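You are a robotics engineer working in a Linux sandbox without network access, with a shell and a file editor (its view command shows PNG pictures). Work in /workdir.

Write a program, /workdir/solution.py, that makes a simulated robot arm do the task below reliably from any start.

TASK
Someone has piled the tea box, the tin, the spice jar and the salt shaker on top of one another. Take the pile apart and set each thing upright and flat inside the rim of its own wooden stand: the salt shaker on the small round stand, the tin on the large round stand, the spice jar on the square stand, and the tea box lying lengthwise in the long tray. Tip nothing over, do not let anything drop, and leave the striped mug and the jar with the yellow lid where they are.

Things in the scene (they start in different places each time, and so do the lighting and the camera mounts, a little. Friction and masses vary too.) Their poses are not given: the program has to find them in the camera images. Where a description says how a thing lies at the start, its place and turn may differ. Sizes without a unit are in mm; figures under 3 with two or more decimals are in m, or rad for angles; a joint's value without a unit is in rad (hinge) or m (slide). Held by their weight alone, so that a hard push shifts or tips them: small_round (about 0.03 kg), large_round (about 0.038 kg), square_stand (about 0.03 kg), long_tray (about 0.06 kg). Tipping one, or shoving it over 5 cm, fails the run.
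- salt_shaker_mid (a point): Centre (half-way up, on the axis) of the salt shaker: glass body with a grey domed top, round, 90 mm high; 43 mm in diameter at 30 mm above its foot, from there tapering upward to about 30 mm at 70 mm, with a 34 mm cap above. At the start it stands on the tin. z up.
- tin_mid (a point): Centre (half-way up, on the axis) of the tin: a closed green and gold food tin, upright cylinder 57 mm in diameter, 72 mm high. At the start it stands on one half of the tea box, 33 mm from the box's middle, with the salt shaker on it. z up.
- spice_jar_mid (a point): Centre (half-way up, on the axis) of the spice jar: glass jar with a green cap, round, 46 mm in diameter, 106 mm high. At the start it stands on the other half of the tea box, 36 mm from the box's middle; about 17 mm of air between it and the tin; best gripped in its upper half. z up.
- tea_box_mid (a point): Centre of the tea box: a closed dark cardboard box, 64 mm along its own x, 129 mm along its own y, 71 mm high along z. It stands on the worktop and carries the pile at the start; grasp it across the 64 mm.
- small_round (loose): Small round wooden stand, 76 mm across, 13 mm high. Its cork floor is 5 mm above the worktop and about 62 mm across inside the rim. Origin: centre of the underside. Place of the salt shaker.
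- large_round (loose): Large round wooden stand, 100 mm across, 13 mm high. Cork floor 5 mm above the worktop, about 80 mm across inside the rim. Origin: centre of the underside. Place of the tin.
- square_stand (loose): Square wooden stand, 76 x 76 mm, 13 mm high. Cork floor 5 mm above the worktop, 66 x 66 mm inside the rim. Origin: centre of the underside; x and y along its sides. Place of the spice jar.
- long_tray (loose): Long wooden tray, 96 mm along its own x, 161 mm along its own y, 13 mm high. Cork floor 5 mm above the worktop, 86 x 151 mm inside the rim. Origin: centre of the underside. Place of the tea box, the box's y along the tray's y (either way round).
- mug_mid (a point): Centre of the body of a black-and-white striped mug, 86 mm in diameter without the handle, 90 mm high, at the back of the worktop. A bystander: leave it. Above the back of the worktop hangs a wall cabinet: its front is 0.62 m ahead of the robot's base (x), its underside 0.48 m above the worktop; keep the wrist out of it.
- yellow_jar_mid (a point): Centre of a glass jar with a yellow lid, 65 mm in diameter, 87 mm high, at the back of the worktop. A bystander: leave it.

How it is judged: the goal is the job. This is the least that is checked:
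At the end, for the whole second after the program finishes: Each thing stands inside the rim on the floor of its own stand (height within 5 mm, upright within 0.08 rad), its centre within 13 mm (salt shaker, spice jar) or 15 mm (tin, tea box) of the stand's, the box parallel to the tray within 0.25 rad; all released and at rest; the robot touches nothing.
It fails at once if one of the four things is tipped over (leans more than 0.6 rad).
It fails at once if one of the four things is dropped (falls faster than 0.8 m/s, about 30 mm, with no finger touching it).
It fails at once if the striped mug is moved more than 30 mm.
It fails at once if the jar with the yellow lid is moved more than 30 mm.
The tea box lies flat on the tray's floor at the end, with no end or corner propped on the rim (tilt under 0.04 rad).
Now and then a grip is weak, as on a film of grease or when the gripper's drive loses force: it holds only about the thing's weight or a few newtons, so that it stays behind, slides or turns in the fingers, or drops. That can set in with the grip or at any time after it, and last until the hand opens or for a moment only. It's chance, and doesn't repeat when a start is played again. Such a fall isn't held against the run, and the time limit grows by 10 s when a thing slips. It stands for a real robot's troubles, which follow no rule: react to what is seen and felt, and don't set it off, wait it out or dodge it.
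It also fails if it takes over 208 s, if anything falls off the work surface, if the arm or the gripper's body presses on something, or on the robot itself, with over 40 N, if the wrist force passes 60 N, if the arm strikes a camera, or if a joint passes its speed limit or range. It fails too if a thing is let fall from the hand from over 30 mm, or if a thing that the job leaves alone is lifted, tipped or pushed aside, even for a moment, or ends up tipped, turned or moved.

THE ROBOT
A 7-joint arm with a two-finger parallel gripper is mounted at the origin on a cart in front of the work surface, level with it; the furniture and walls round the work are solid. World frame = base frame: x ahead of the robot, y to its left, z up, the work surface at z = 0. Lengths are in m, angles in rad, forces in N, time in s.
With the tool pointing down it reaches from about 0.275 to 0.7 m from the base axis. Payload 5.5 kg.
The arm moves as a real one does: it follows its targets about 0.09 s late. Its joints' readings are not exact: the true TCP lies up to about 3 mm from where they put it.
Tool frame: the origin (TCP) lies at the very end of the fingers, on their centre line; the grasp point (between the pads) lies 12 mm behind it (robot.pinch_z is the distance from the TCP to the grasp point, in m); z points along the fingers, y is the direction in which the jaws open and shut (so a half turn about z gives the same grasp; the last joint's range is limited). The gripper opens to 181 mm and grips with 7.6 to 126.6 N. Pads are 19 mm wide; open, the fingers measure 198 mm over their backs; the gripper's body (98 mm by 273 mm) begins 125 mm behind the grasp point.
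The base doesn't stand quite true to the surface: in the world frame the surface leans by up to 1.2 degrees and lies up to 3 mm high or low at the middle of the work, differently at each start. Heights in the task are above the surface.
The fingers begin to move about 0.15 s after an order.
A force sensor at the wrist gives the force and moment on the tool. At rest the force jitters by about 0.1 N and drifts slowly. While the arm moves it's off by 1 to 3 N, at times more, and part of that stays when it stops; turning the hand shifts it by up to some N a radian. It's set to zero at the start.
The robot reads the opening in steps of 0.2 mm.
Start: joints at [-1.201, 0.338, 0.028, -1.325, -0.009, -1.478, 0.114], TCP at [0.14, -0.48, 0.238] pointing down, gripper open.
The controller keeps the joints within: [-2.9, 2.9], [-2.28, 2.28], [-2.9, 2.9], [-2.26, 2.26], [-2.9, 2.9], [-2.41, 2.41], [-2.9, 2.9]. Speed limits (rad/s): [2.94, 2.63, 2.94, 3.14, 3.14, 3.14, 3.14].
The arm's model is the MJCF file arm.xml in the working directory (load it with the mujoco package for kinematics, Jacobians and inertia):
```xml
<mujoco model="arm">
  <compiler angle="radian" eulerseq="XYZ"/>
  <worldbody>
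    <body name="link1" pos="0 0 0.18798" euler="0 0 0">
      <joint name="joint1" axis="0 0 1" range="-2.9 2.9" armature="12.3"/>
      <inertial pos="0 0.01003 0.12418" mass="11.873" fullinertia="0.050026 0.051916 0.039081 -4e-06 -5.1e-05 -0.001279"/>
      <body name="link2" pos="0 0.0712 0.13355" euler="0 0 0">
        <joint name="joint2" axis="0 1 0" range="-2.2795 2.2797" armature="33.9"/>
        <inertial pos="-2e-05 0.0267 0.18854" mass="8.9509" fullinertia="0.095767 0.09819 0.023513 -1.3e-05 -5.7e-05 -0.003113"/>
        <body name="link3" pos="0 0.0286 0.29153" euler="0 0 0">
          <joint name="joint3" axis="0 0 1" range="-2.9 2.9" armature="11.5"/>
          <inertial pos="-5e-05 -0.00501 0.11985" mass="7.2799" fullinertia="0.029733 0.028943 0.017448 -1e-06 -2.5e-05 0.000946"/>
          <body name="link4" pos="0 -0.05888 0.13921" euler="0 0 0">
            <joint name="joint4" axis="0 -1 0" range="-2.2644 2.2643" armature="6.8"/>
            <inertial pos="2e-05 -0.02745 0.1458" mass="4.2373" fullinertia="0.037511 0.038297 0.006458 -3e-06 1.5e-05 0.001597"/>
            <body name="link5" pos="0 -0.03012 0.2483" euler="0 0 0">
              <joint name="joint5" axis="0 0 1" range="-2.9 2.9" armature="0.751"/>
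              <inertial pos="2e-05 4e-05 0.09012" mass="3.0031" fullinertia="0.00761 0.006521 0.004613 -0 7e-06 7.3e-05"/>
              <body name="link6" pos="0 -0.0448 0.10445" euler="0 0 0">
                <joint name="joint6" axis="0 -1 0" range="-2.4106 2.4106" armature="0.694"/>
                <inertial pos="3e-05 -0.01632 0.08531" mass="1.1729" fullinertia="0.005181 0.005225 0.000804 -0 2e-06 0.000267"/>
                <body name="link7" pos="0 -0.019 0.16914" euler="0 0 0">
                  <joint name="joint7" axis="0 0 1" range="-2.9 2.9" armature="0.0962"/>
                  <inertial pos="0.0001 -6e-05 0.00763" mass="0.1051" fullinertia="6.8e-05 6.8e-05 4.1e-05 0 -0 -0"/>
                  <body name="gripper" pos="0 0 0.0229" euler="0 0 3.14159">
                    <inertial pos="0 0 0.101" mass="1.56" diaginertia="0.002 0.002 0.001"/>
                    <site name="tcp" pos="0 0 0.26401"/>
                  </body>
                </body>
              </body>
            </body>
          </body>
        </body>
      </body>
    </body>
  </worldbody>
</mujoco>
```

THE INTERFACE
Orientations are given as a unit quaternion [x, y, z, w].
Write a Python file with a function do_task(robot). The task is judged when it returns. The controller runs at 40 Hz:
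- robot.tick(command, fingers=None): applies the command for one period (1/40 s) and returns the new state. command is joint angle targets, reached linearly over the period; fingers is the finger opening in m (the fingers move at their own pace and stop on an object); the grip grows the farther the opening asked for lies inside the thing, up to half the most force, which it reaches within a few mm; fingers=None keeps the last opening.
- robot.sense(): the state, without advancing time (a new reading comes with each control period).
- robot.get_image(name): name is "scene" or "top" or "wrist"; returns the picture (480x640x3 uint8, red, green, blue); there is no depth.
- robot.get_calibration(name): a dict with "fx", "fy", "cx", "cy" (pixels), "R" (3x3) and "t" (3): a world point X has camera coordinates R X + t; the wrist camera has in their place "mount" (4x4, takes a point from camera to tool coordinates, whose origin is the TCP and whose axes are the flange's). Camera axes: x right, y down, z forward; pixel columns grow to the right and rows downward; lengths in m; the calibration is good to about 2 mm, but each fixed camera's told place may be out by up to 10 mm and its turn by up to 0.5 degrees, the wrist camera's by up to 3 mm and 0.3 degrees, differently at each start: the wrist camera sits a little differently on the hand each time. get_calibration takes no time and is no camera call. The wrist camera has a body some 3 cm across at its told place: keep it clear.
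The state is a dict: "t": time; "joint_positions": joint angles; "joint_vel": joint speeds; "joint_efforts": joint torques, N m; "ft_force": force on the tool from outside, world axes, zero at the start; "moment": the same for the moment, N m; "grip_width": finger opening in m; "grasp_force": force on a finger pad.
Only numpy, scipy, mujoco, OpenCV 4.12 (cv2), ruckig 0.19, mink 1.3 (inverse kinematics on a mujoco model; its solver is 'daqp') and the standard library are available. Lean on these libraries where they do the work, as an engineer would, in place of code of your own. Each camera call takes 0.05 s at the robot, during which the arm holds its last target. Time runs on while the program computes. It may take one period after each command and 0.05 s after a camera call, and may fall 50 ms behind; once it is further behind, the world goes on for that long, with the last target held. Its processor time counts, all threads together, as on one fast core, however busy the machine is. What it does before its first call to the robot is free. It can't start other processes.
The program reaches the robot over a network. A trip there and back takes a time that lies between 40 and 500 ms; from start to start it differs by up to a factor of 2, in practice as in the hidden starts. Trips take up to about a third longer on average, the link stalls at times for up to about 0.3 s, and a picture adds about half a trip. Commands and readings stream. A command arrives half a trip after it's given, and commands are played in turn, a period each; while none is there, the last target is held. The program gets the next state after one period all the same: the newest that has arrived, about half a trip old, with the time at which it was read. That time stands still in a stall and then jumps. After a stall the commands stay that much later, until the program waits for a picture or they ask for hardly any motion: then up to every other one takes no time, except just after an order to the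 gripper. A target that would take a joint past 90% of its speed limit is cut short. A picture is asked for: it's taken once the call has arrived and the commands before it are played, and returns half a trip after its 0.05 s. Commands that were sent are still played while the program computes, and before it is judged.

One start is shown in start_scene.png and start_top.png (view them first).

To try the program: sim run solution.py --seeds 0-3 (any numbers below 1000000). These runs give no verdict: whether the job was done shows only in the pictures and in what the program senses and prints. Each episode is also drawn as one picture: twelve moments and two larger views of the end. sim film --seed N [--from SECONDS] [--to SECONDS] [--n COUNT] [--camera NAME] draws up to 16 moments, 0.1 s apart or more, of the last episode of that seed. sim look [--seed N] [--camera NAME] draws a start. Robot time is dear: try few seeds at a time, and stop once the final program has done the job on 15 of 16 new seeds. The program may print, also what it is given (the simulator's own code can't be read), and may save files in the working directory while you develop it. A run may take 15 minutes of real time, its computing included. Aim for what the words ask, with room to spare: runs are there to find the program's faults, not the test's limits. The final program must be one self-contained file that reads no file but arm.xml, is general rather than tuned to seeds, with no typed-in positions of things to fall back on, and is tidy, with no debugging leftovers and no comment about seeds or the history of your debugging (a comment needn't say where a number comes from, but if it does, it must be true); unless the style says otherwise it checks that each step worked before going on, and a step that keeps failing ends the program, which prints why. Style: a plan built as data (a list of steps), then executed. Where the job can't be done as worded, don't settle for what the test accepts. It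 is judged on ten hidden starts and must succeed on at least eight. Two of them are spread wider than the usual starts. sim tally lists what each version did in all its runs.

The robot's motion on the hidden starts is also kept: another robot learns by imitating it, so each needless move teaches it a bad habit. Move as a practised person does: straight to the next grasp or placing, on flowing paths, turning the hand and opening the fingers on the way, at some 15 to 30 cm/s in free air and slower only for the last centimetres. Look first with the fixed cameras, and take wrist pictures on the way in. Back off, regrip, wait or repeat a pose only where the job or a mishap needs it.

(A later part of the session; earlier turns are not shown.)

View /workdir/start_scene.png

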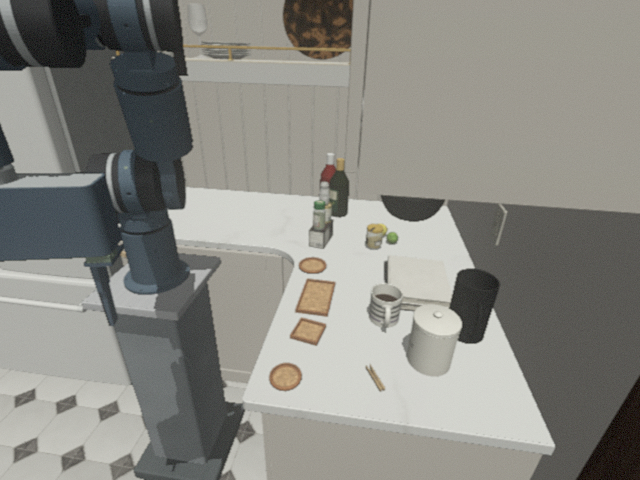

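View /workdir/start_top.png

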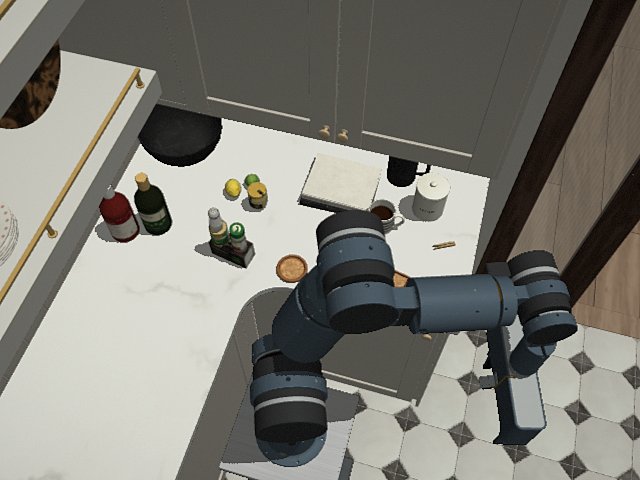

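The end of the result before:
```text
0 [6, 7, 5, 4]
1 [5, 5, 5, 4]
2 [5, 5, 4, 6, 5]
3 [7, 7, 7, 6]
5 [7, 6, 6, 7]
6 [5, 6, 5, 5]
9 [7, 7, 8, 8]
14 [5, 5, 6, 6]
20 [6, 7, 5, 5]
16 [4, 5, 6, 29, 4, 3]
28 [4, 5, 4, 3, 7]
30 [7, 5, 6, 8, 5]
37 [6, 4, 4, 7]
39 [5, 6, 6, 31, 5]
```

```bash
cd /workdir && sim run solution.py --seeds 100-103 | tee -a dev/final.txt
```

```text
seed 100: ran (41.78 s, 0.23 s of it while the program computed)
  peaks (forces smoothed over 0.04 s; joint_speed as a share of its limit): {'wrist_N': 25.72, 'joint_speed': 0.35}
  printed:
    All four things stand on their stands.
seed 101: ran (35.71 s, 0.4 s of it while the program computed)
  peaks (forces smoothed over 0.04 s; joint_speed as a share of its limit): {'wrist_N': 21.78, 'joint_speed': 0.4}
  printed:
    All four things stand on their stands.
seed 102: ran (41.13 s, 0.15 s of it while the program computed)
  peaks (forces smoothed over 0.04 s; joint_speed as a share of its limit): {'wrist_N': 17.3, 'joint_speed': 0.4}
  printed:
    All four things stand on their stands.
seed 103: ran (35.53 s, 0.24 s of it while the program computed)
  peaks (forces smoothed over 0.04 s; joint_speed as a share of its limit): {'wrist_N': 21.93, 'joint_speed': 0.54}
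  printed:
    All four things stand on their stands.
seed 100 drawn, picture: /workdir/pics/film_71_100.png
seed 101 drawn, picture: /workdir/pics/film_71_101.png
seed 102 drawn, picture: /workdir/pics/film_71_102.png
seed 103 drawn, picture: /workdir/pics/film_71_103.png
4 run
```

```bash
cd /workdir && cat > dev/ends.py <<'E'
import sys,glob,cv2,numpy as np,os
o=[]
for s in sys.argv[1:]:
    f=max(glob.glob(f'pics/film_*_{s}.png'),key=os.path.getmtime); im=cv2.imread(f)
    a=np.hstack([im[675:,100:500],im[740:1040,680:1100].repeat(3,0).repeat(3,1)[::2,::2],cv2.resize(im[500:675,980:1180],None,fx=450/175,fy=450/175,interpolation=cv2.INTER_CUBIC)[:450]])
    cv2.putText(a,s,(150,25),0,.9,(0,0,255),2); o.append(a)
cv2.imwrite('dev/o.png',np.vstack(o))
E
python dev/ends.py 100 101 102 103
```

View /workdir/dev/o.png

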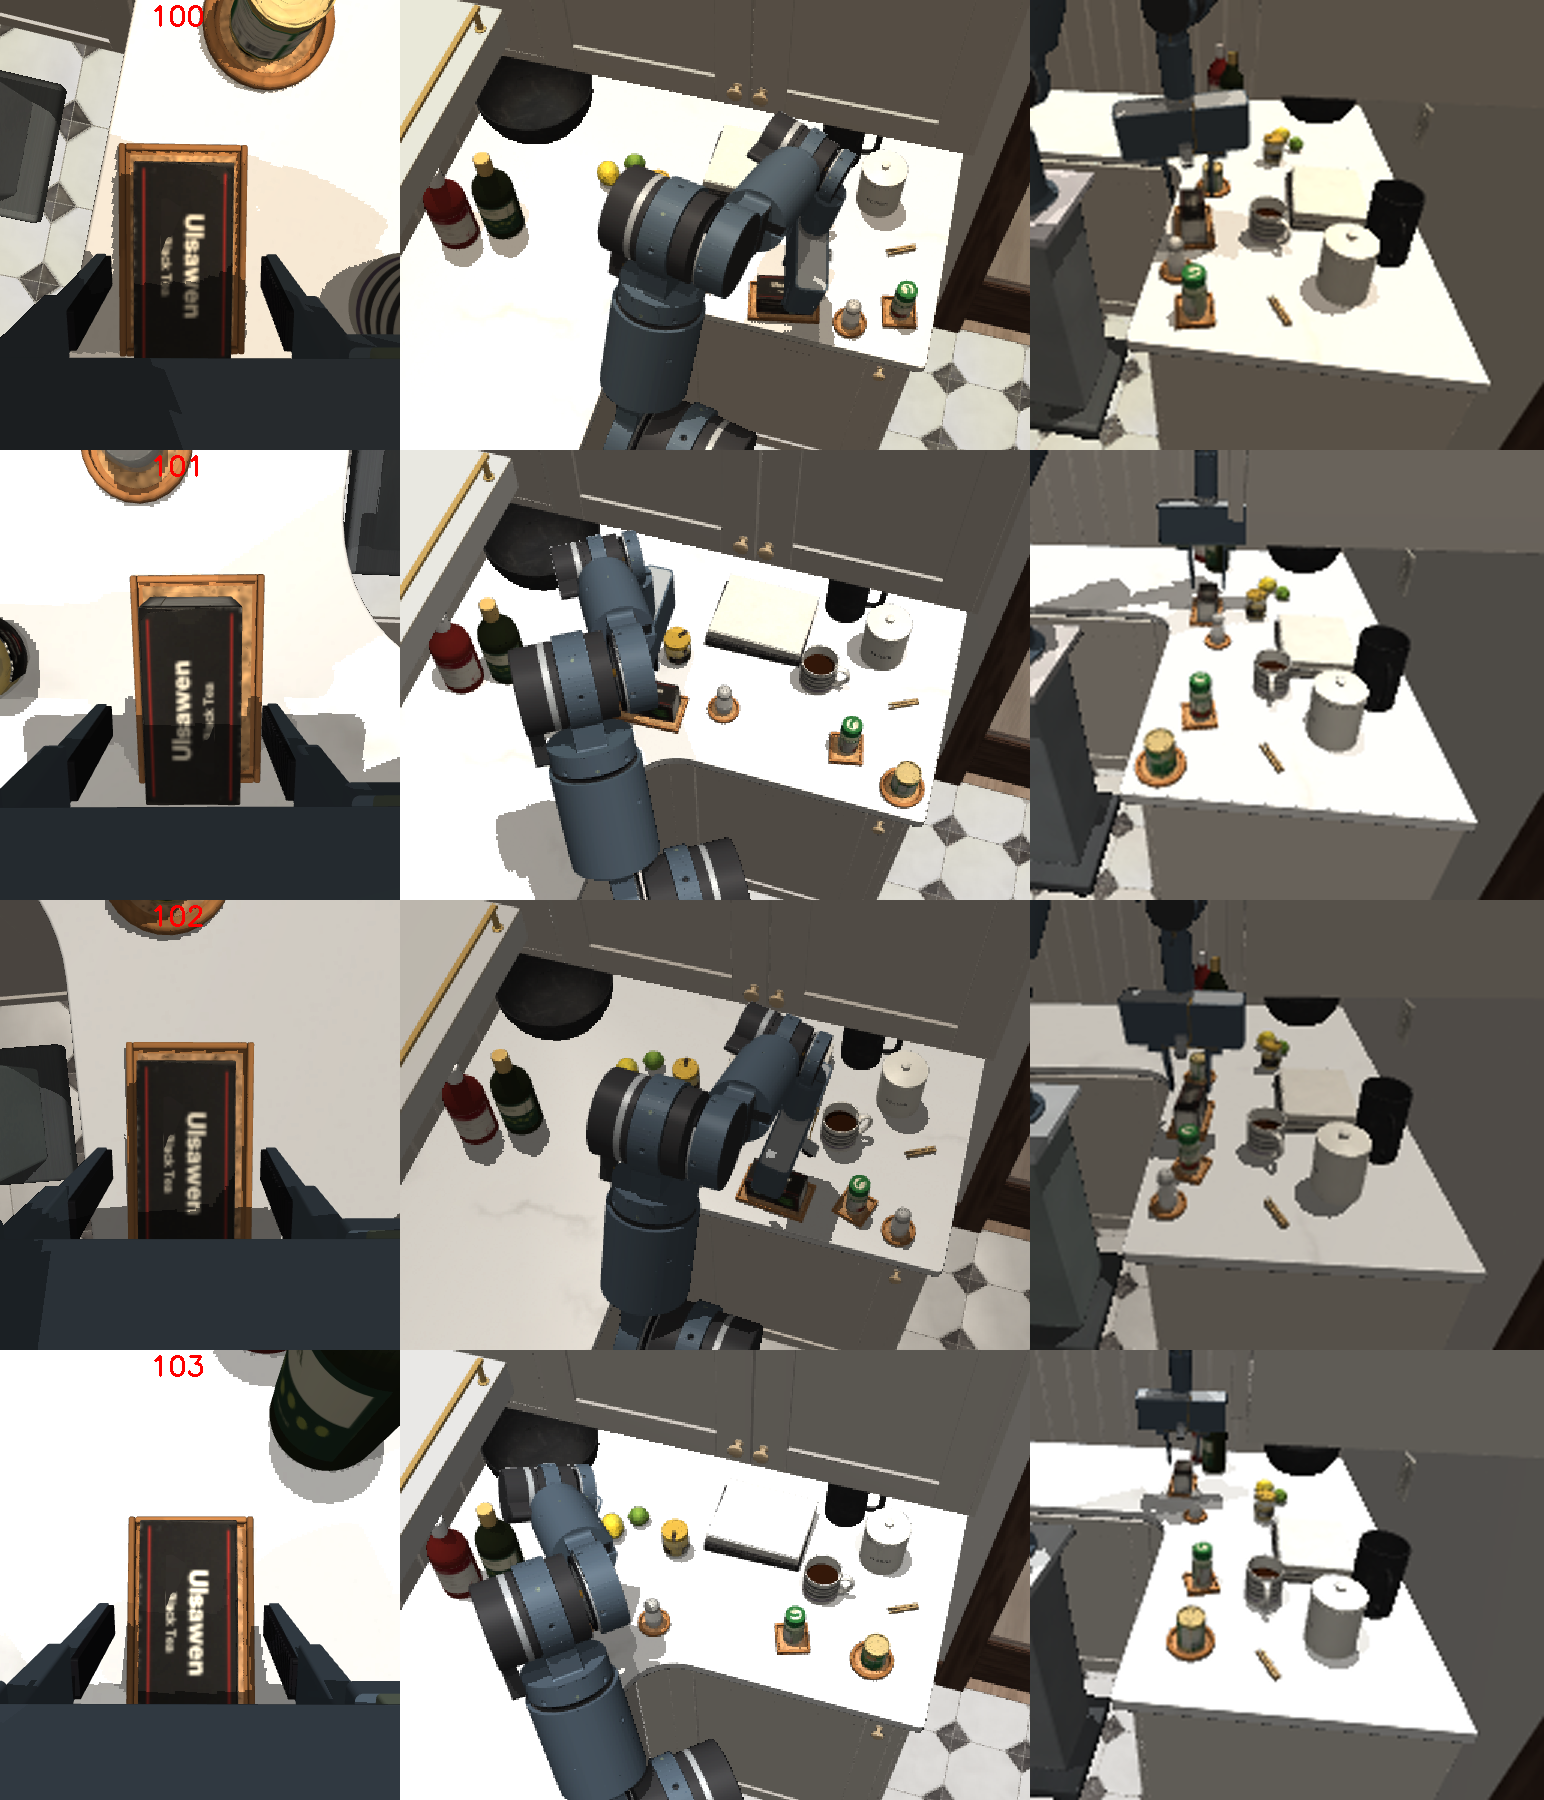

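```bash
cd /workdir && sim run solution.py --seeds 104-107 | tee -a dev/final.txt; python dev/ends.py 104 105 106 107
```

```text
seed 104: ran (40.73 s, 0.21 s of it while the program computed)
  peaks (forces smoothed over 0.04 s; joint_speed as a share of its limit): {'wrist_N': 19.75, 'joint_speed': 0.41}
  printed:
    All four things stand on their stands.
seed 105: ran (36.93 s, 0.38 s of it while the program computed)
  peaks (forces smoothed over 0.04 s; joint_speed as a share of its limit): {'wrist_N': 27.05, 'joint_speed': 0.55}
  printed:
    All four things stand on their stands.
seed 106: ran (36.03 s, 0.33 s of it while the program computed)
  peaks (forces smoothed over 0.04 s; joint_speed as a share of its limit): {'wrist_N': 18.47, 'joint_speed': 0.55}
  printed:
    All four things stand on their stands.
seed 107: ran (41.53 s, 0.4 s of it while the program computed)
  peaks (forces smoothed over 0.04 s; joint_speed as a share of its limit): {'wrist_N': 24.51, 'joint_speed': 0.49}
  printed:
    All four things stand on their stands.
seed 104 drawn, picture: /workdir/pics/film_75_104.png
seed 105 drawn, picture: /workdir/pics/film_75_105.png
seed 106 drawn, picture: /workdir/pics/film_75_106.png
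seed 107 drawn, picture: /workdir/pics/film_75_107.png
4 run
```

View /workdir/dev/o.png

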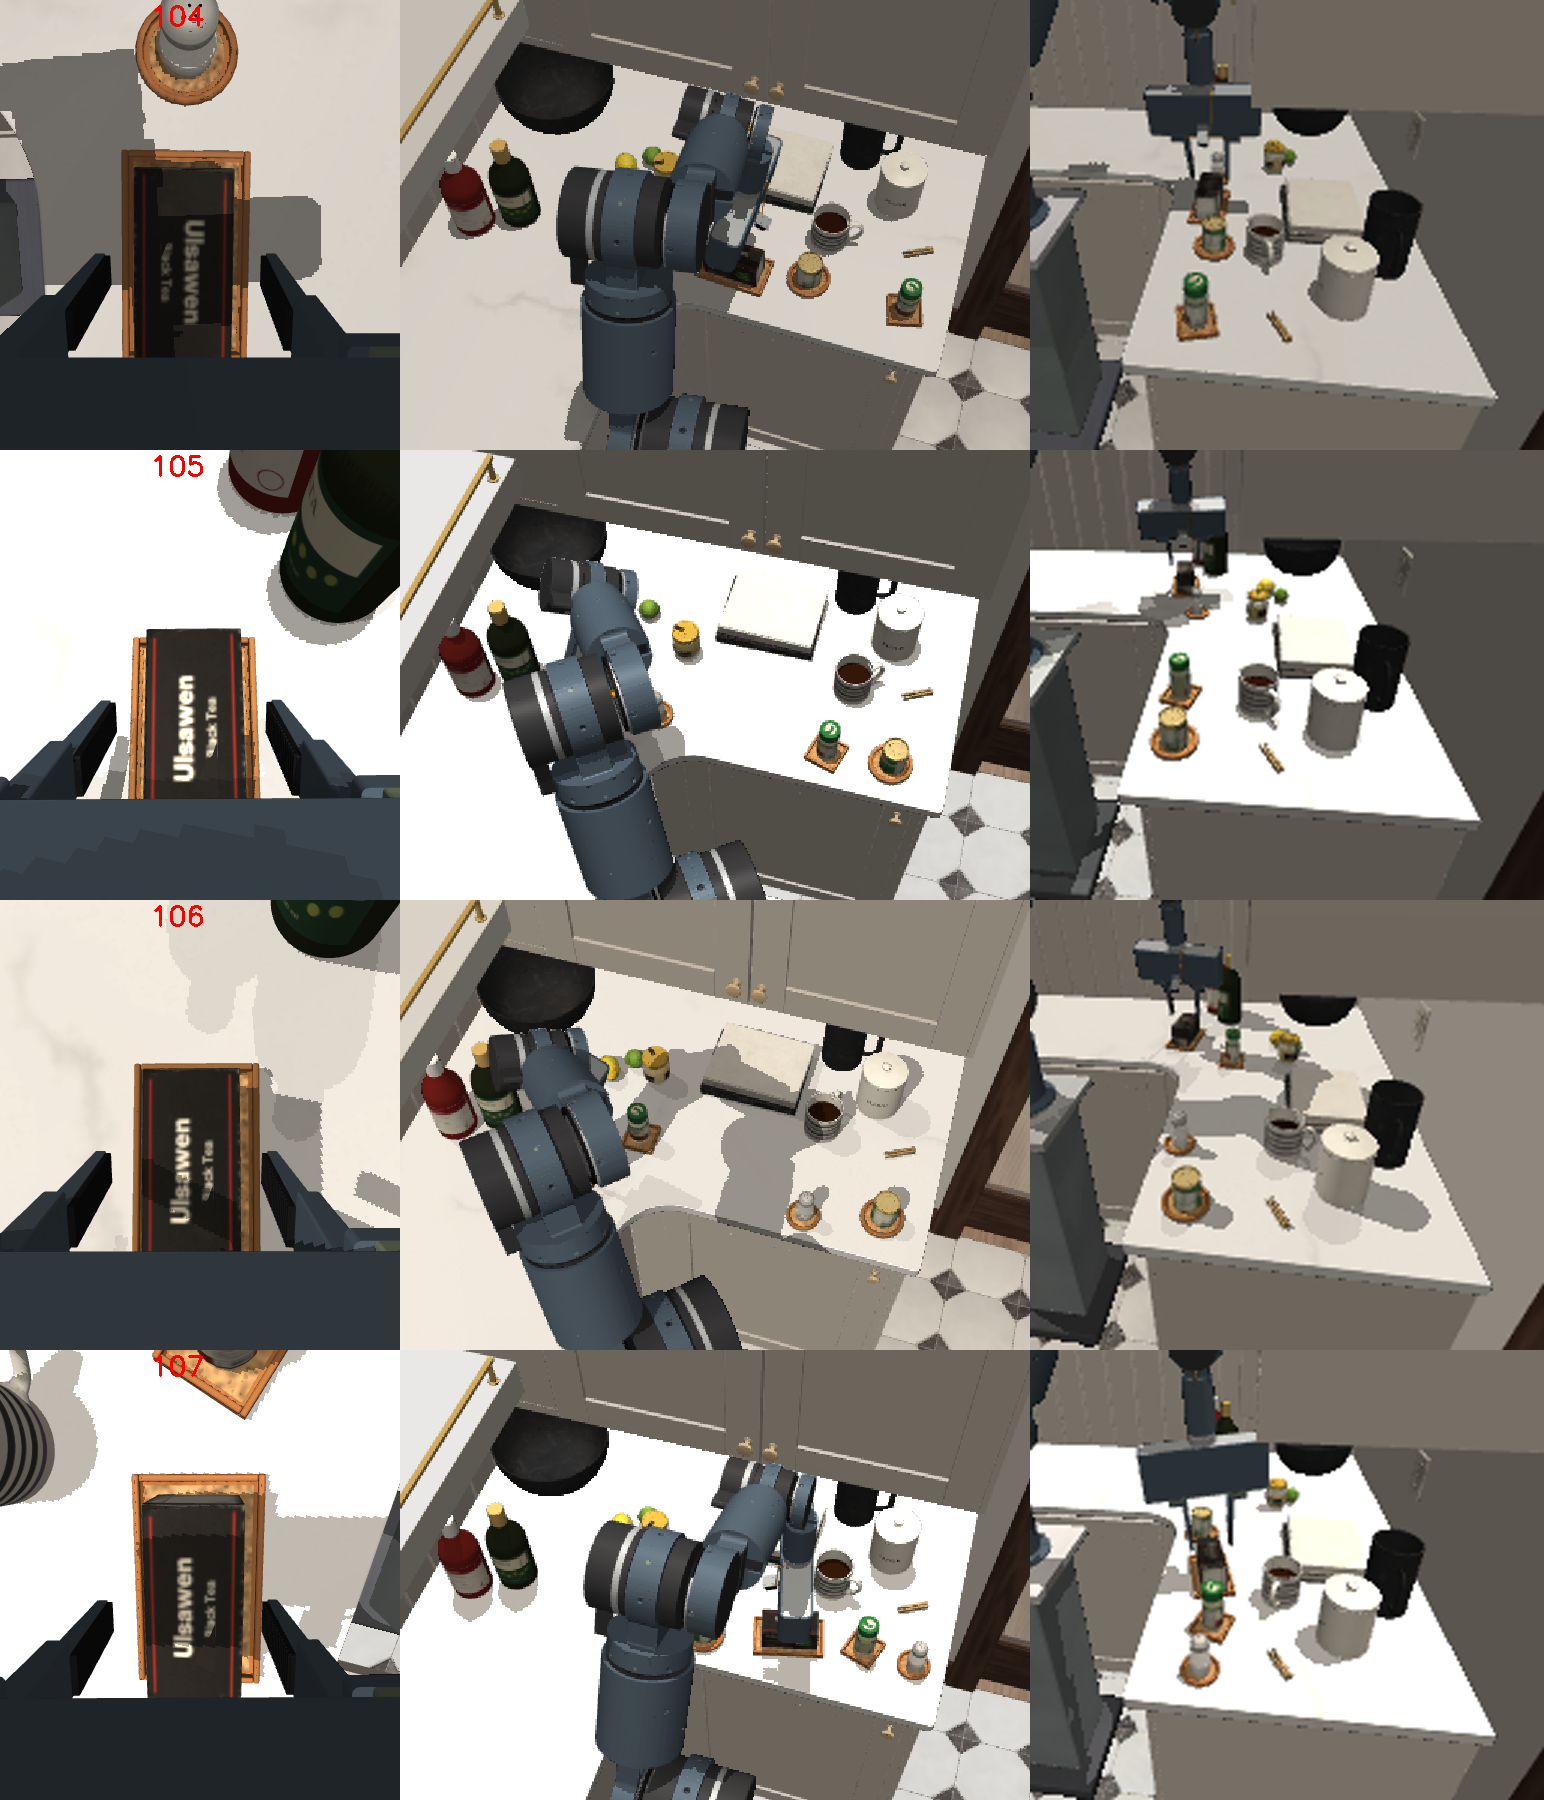

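```bash
cd /workdir && sim film --seed 105 --from 30 --to 36.9 --n 8 --camera wrist; sim run solution.py --seeds 108-111 | tee -a dev/final.txt; python dev/ends.py 108 109 110 111
```

```text
picture: /workdir/pics/part_0_105.png
seed 108: ran (48.04 s, 0.62 s of it while the program computed)
  peaks (forces smoothed over 0.04 s; joint_speed as a share of its limit): {'wrist_N': 20.05, 'joint_speed': 0.54}
  printed:
    Step 'carry' failed: the tea box slipped out of the fingers. Trying again.
    All four things stand on their stands.
seed 109: ran (34.06 s, 0.33 s of it while the program computed)
  peaks (forces smoothed over 0.04 s; joint_speed as a share of its limit): {'wrist_N': 20.58, 'joint_speed': 0.54}
  printed:
    All four things stand on their stands.
seed 110: ran (35.2 s, 0.51 s of it while the program computed)
  peaks (forces smoothed over 0.04 s; joint_speed as a share of its limit): {'wrist_N': 19.38, 'joint_speed': 0.54}
  printed:
    All four things stand on their stands.
seed 111: ran (38.33 s, 0.33 s of it while the program computed)
  peaks (forces smoothed over 0.04 s; joint_speed as a share of its limit): {'wrist_N': 17.11, 'joint_speed': 0.54}
  printed:
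    All four things stand on their stands.
seed 108 drawn, picture: /workdir/pics/film_79_108.png
seed 109 drawn, picture: /workdir/pics/film_79_109.png
seed 110 drawn, picture: /workdir/pics/film_79_110.png
seed 111 drawn, picture: /workdir/pics/film_79_111.png
4 run
```

View /workdir/pics/part_0_105.png

View /workdir/dev/o.png

```bash
cd /workdir && sim film --seed 108 --from 29 --to 44 --n 16 --camera wrist
```

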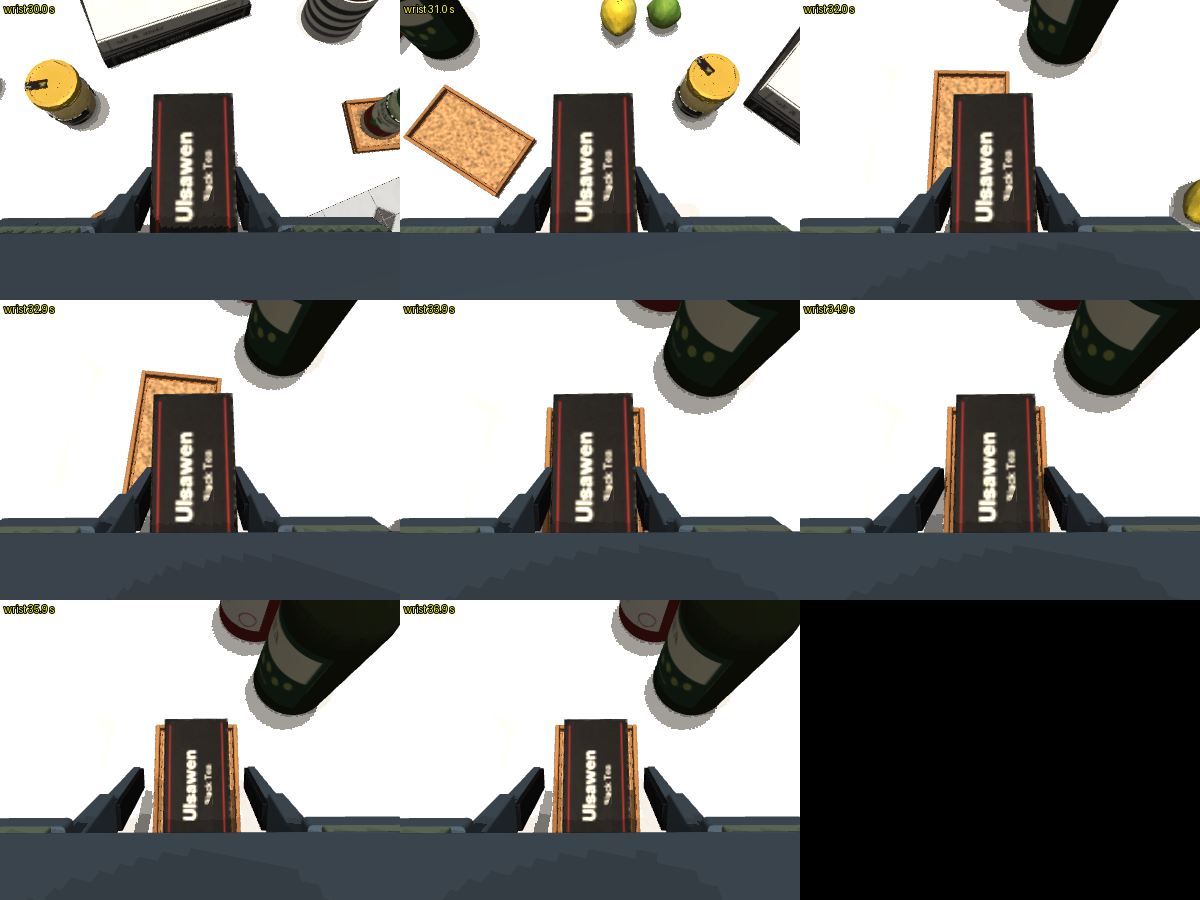

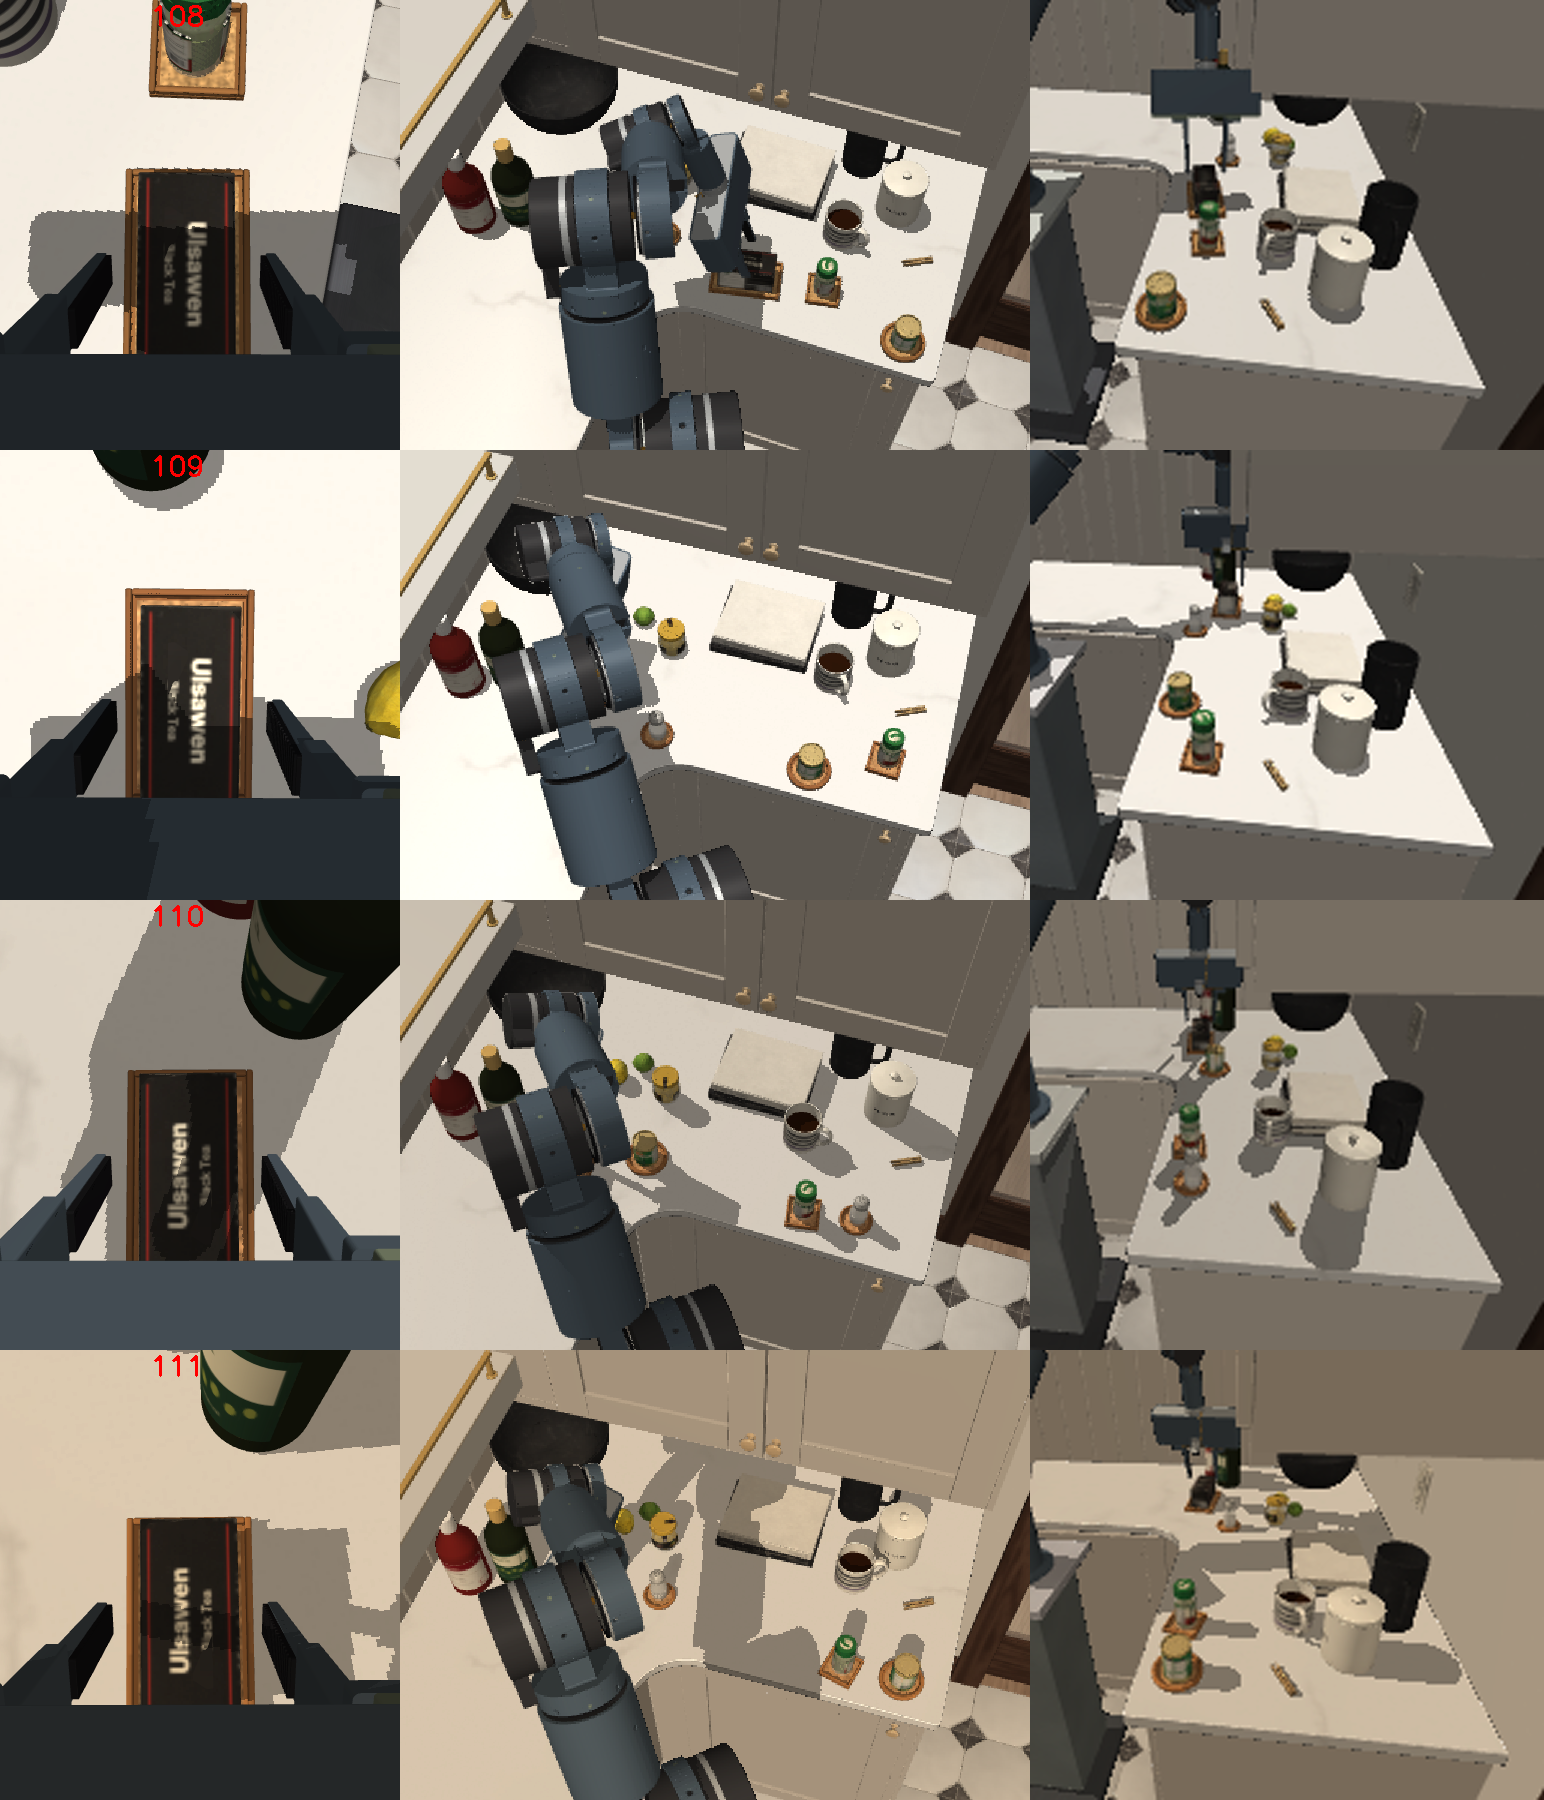

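```text
picture: /workdir/pics/part_1_108.png
```

View /workdir/pics/part_1_108.png

```bash
cd /workdir && sim run solution.py --seeds 112-115 | tee -a dev/final.txt; python dev/ends.py 112 113 114 115; sim tally
```

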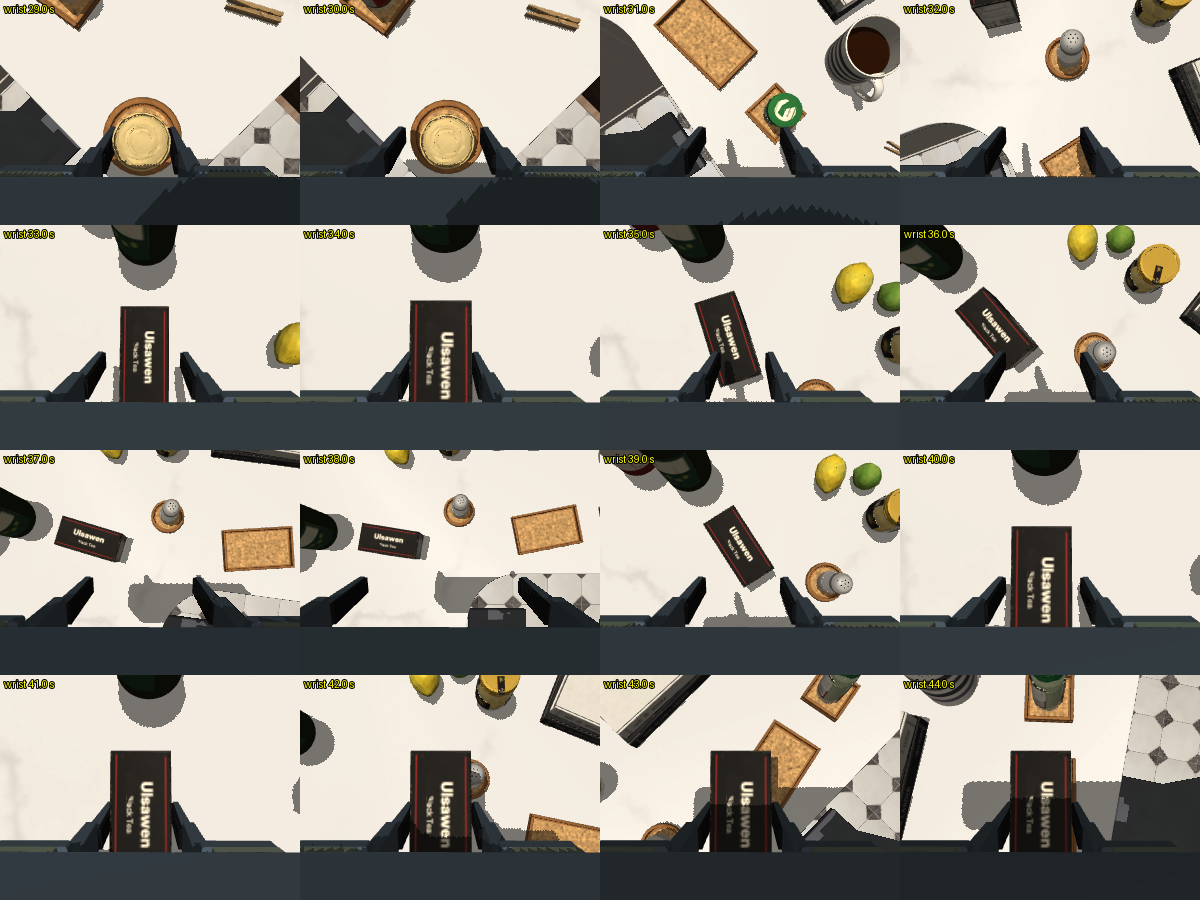

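```text
seed 112: ran (41.37 s, 0.28 s of it while the program computed)
  peaks (forces smoothed over 0.04 s; joint_speed as a share of its limit): {'wrist_N': 26.55, 'joint_speed': 0.29}
  printed:
    All four things stand on their stands.
seed 113: ran (42.55 s, 0.33 s of it while the program computed)
  peaks (forces smoothed over 0.04 s; joint_speed as a share of its limit): {'wrist_N': 23.54, 'joint_speed': 0.32}
  printed:
    All four things stand on their stands.
seed 114: ran (35.58 s, 0.38 s of it while the program computed)
  peaks (forces smoothed over 0.04 s; joint_speed as a share of its limit): {'wrist_N': 18.73, 'joint_speed': 0.55}
  printed:
    All four things stand on their stands.
seed 115: ran (38.25 s, 0.35 s of it while the program computed)
  peaks (forces smoothed over 0.04 s; joint_speed as a share of its limit): {'wrist_N': 17.87, 'joint_speed': 0.54}
  printed:
    All four things stand on their stands.
seed 112 drawn, picture: /workdir/pics/film_83_112.png
seed 113 drawn, picture: /workdir/pics/film_83_113.png
seed 114 drawn, picture: /workdir/pics/film_83_114.png
seed 115 drawn, picture: /workdir/pics/film_83_115.png
4 run
versions 1-4: 45 runs
version 5, dev/rec.py: 4 runs, on seeds 4,6,9,20; peak wrist force 62 N, highest fall 3 mm, largest shift of a thing to be left alone 0 mm
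version 6, dev/rec.py: 1 runs, on seeds 9; peak wrist force 3 N, highest fall 0 mm, largest shift of a thing to be left alone 0 mm
version 7, dev/rec.py: 6 runs, on seeds 0-1,6,9,14,20; peak wrist force 62 N, highest fall 0 mm, largest shift of a thing to be left alone 0 mm
version 8, dev/rec.py: 4 runs, on seeds 2-3,5,20; peak wrist force 27 N, highest fall 0 mm, largest shift of a thing to be left alone 0 mm
version 9, dev/rec.py: 1 runs, on seeds 7; peak wrist force 26 N, highest fall 0 mm, largest shift of a thing to be left alone 0 mm
version 10, dev/rec.py: 1 runs, on seeds 16; peak wrist force 65 N, highest fall 0 mm, largest shift of a thing to be left alone 0 mm
version 11, dev/rec.py: 1 runs, on seeds 28; peak wrist force 32 N, highest fall 1 mm, largest shift of a thing to be left alone 0 mm
version 12, dev/rec.py: 1 runs, on seeds 39; peak wrist force 41 N, highest fall 0 mm, largest shift of a thing to be left alone 0 mm
version 13, dev/rec.py: 1 runs, on seeds 30; peak wrist force 62 N, highest fall 0 mm, largest shift of a thing to be left alone 0 mm
version 14, dev/rec.py: 1 runs, on seeds 39; peak wrist force 16 N, highest fall 1 mm, largest shift of a thing to be left alone 0 mm
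version 15, dev/rec.py: 1 runs, on seeds 37; peak wrist force 25 N, highest fall 0 mm, largest shift of a thing to be left alone 0 mm
version 16, solution.py as it stands: 16 runs, on seeds 100-115; peak wrist force 27 N, highest fall 1 mm, largest shift of a thing to be left alone 0 mm
```

View /workdir/dev/o.png

```bash
cd /workdir && grep -n -i "seed\|debug\|pickle\|open(" solution.py; python -m pyflakes solution.py; wc -l solution.py; grep -n "^import\|^from" solution.py
```

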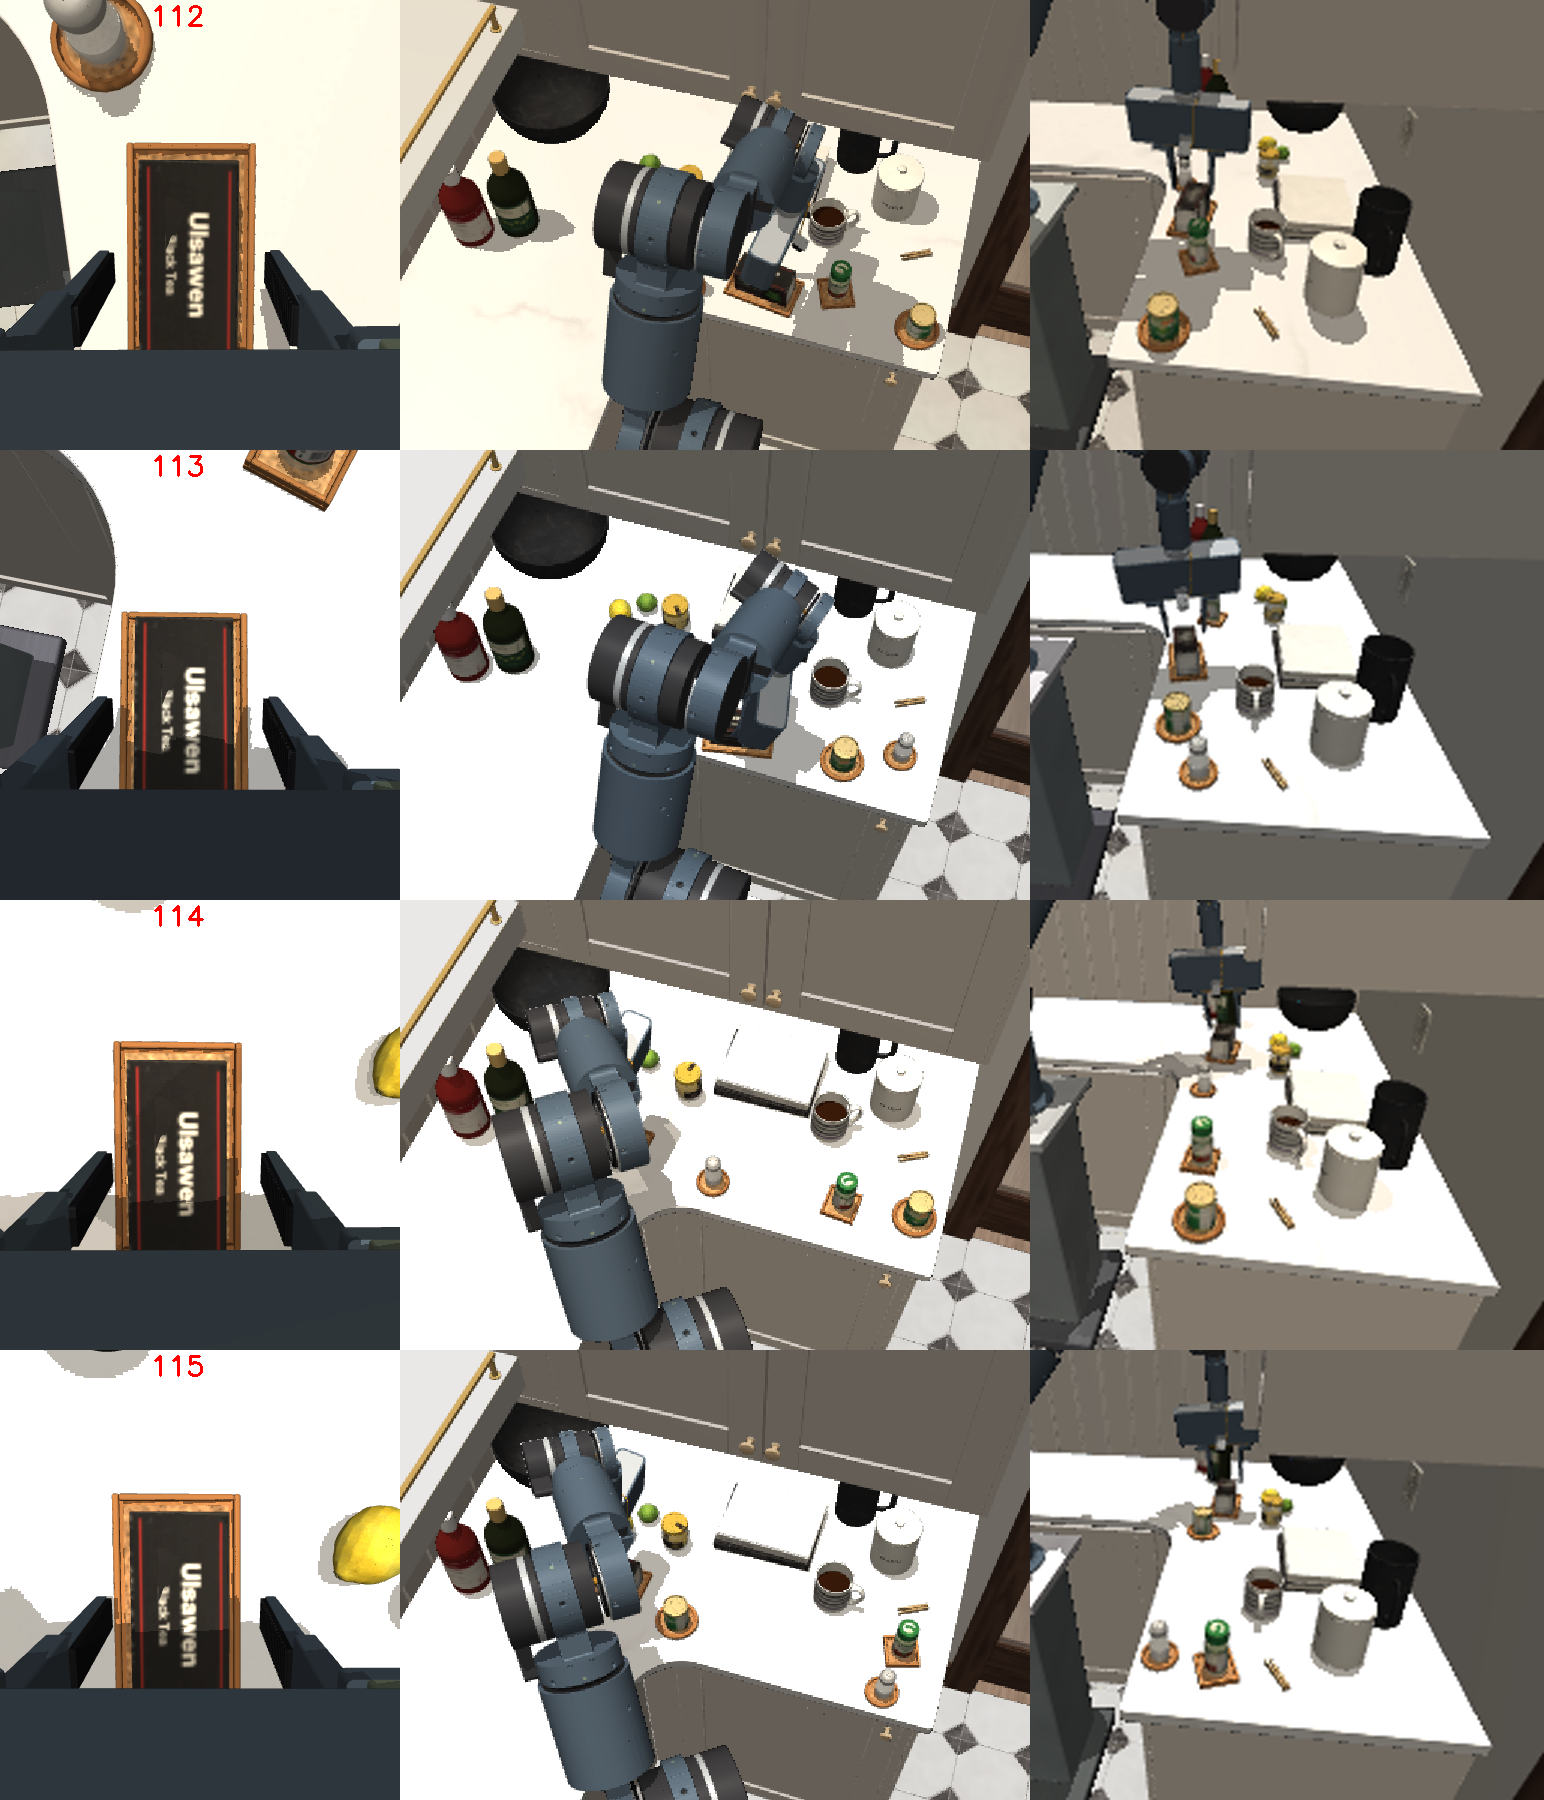

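```text
1347 solution.py
7:import contextlib
8:import functools
9:import itertools
10:from collections import Counter, deque, namedtuple
12:import cv2
13:import mink
14:import mujoco
15:import numpy as np
16:from scipy import ndimage, signal, spatial
17:from scipy.spatial.transform import Rotation
```

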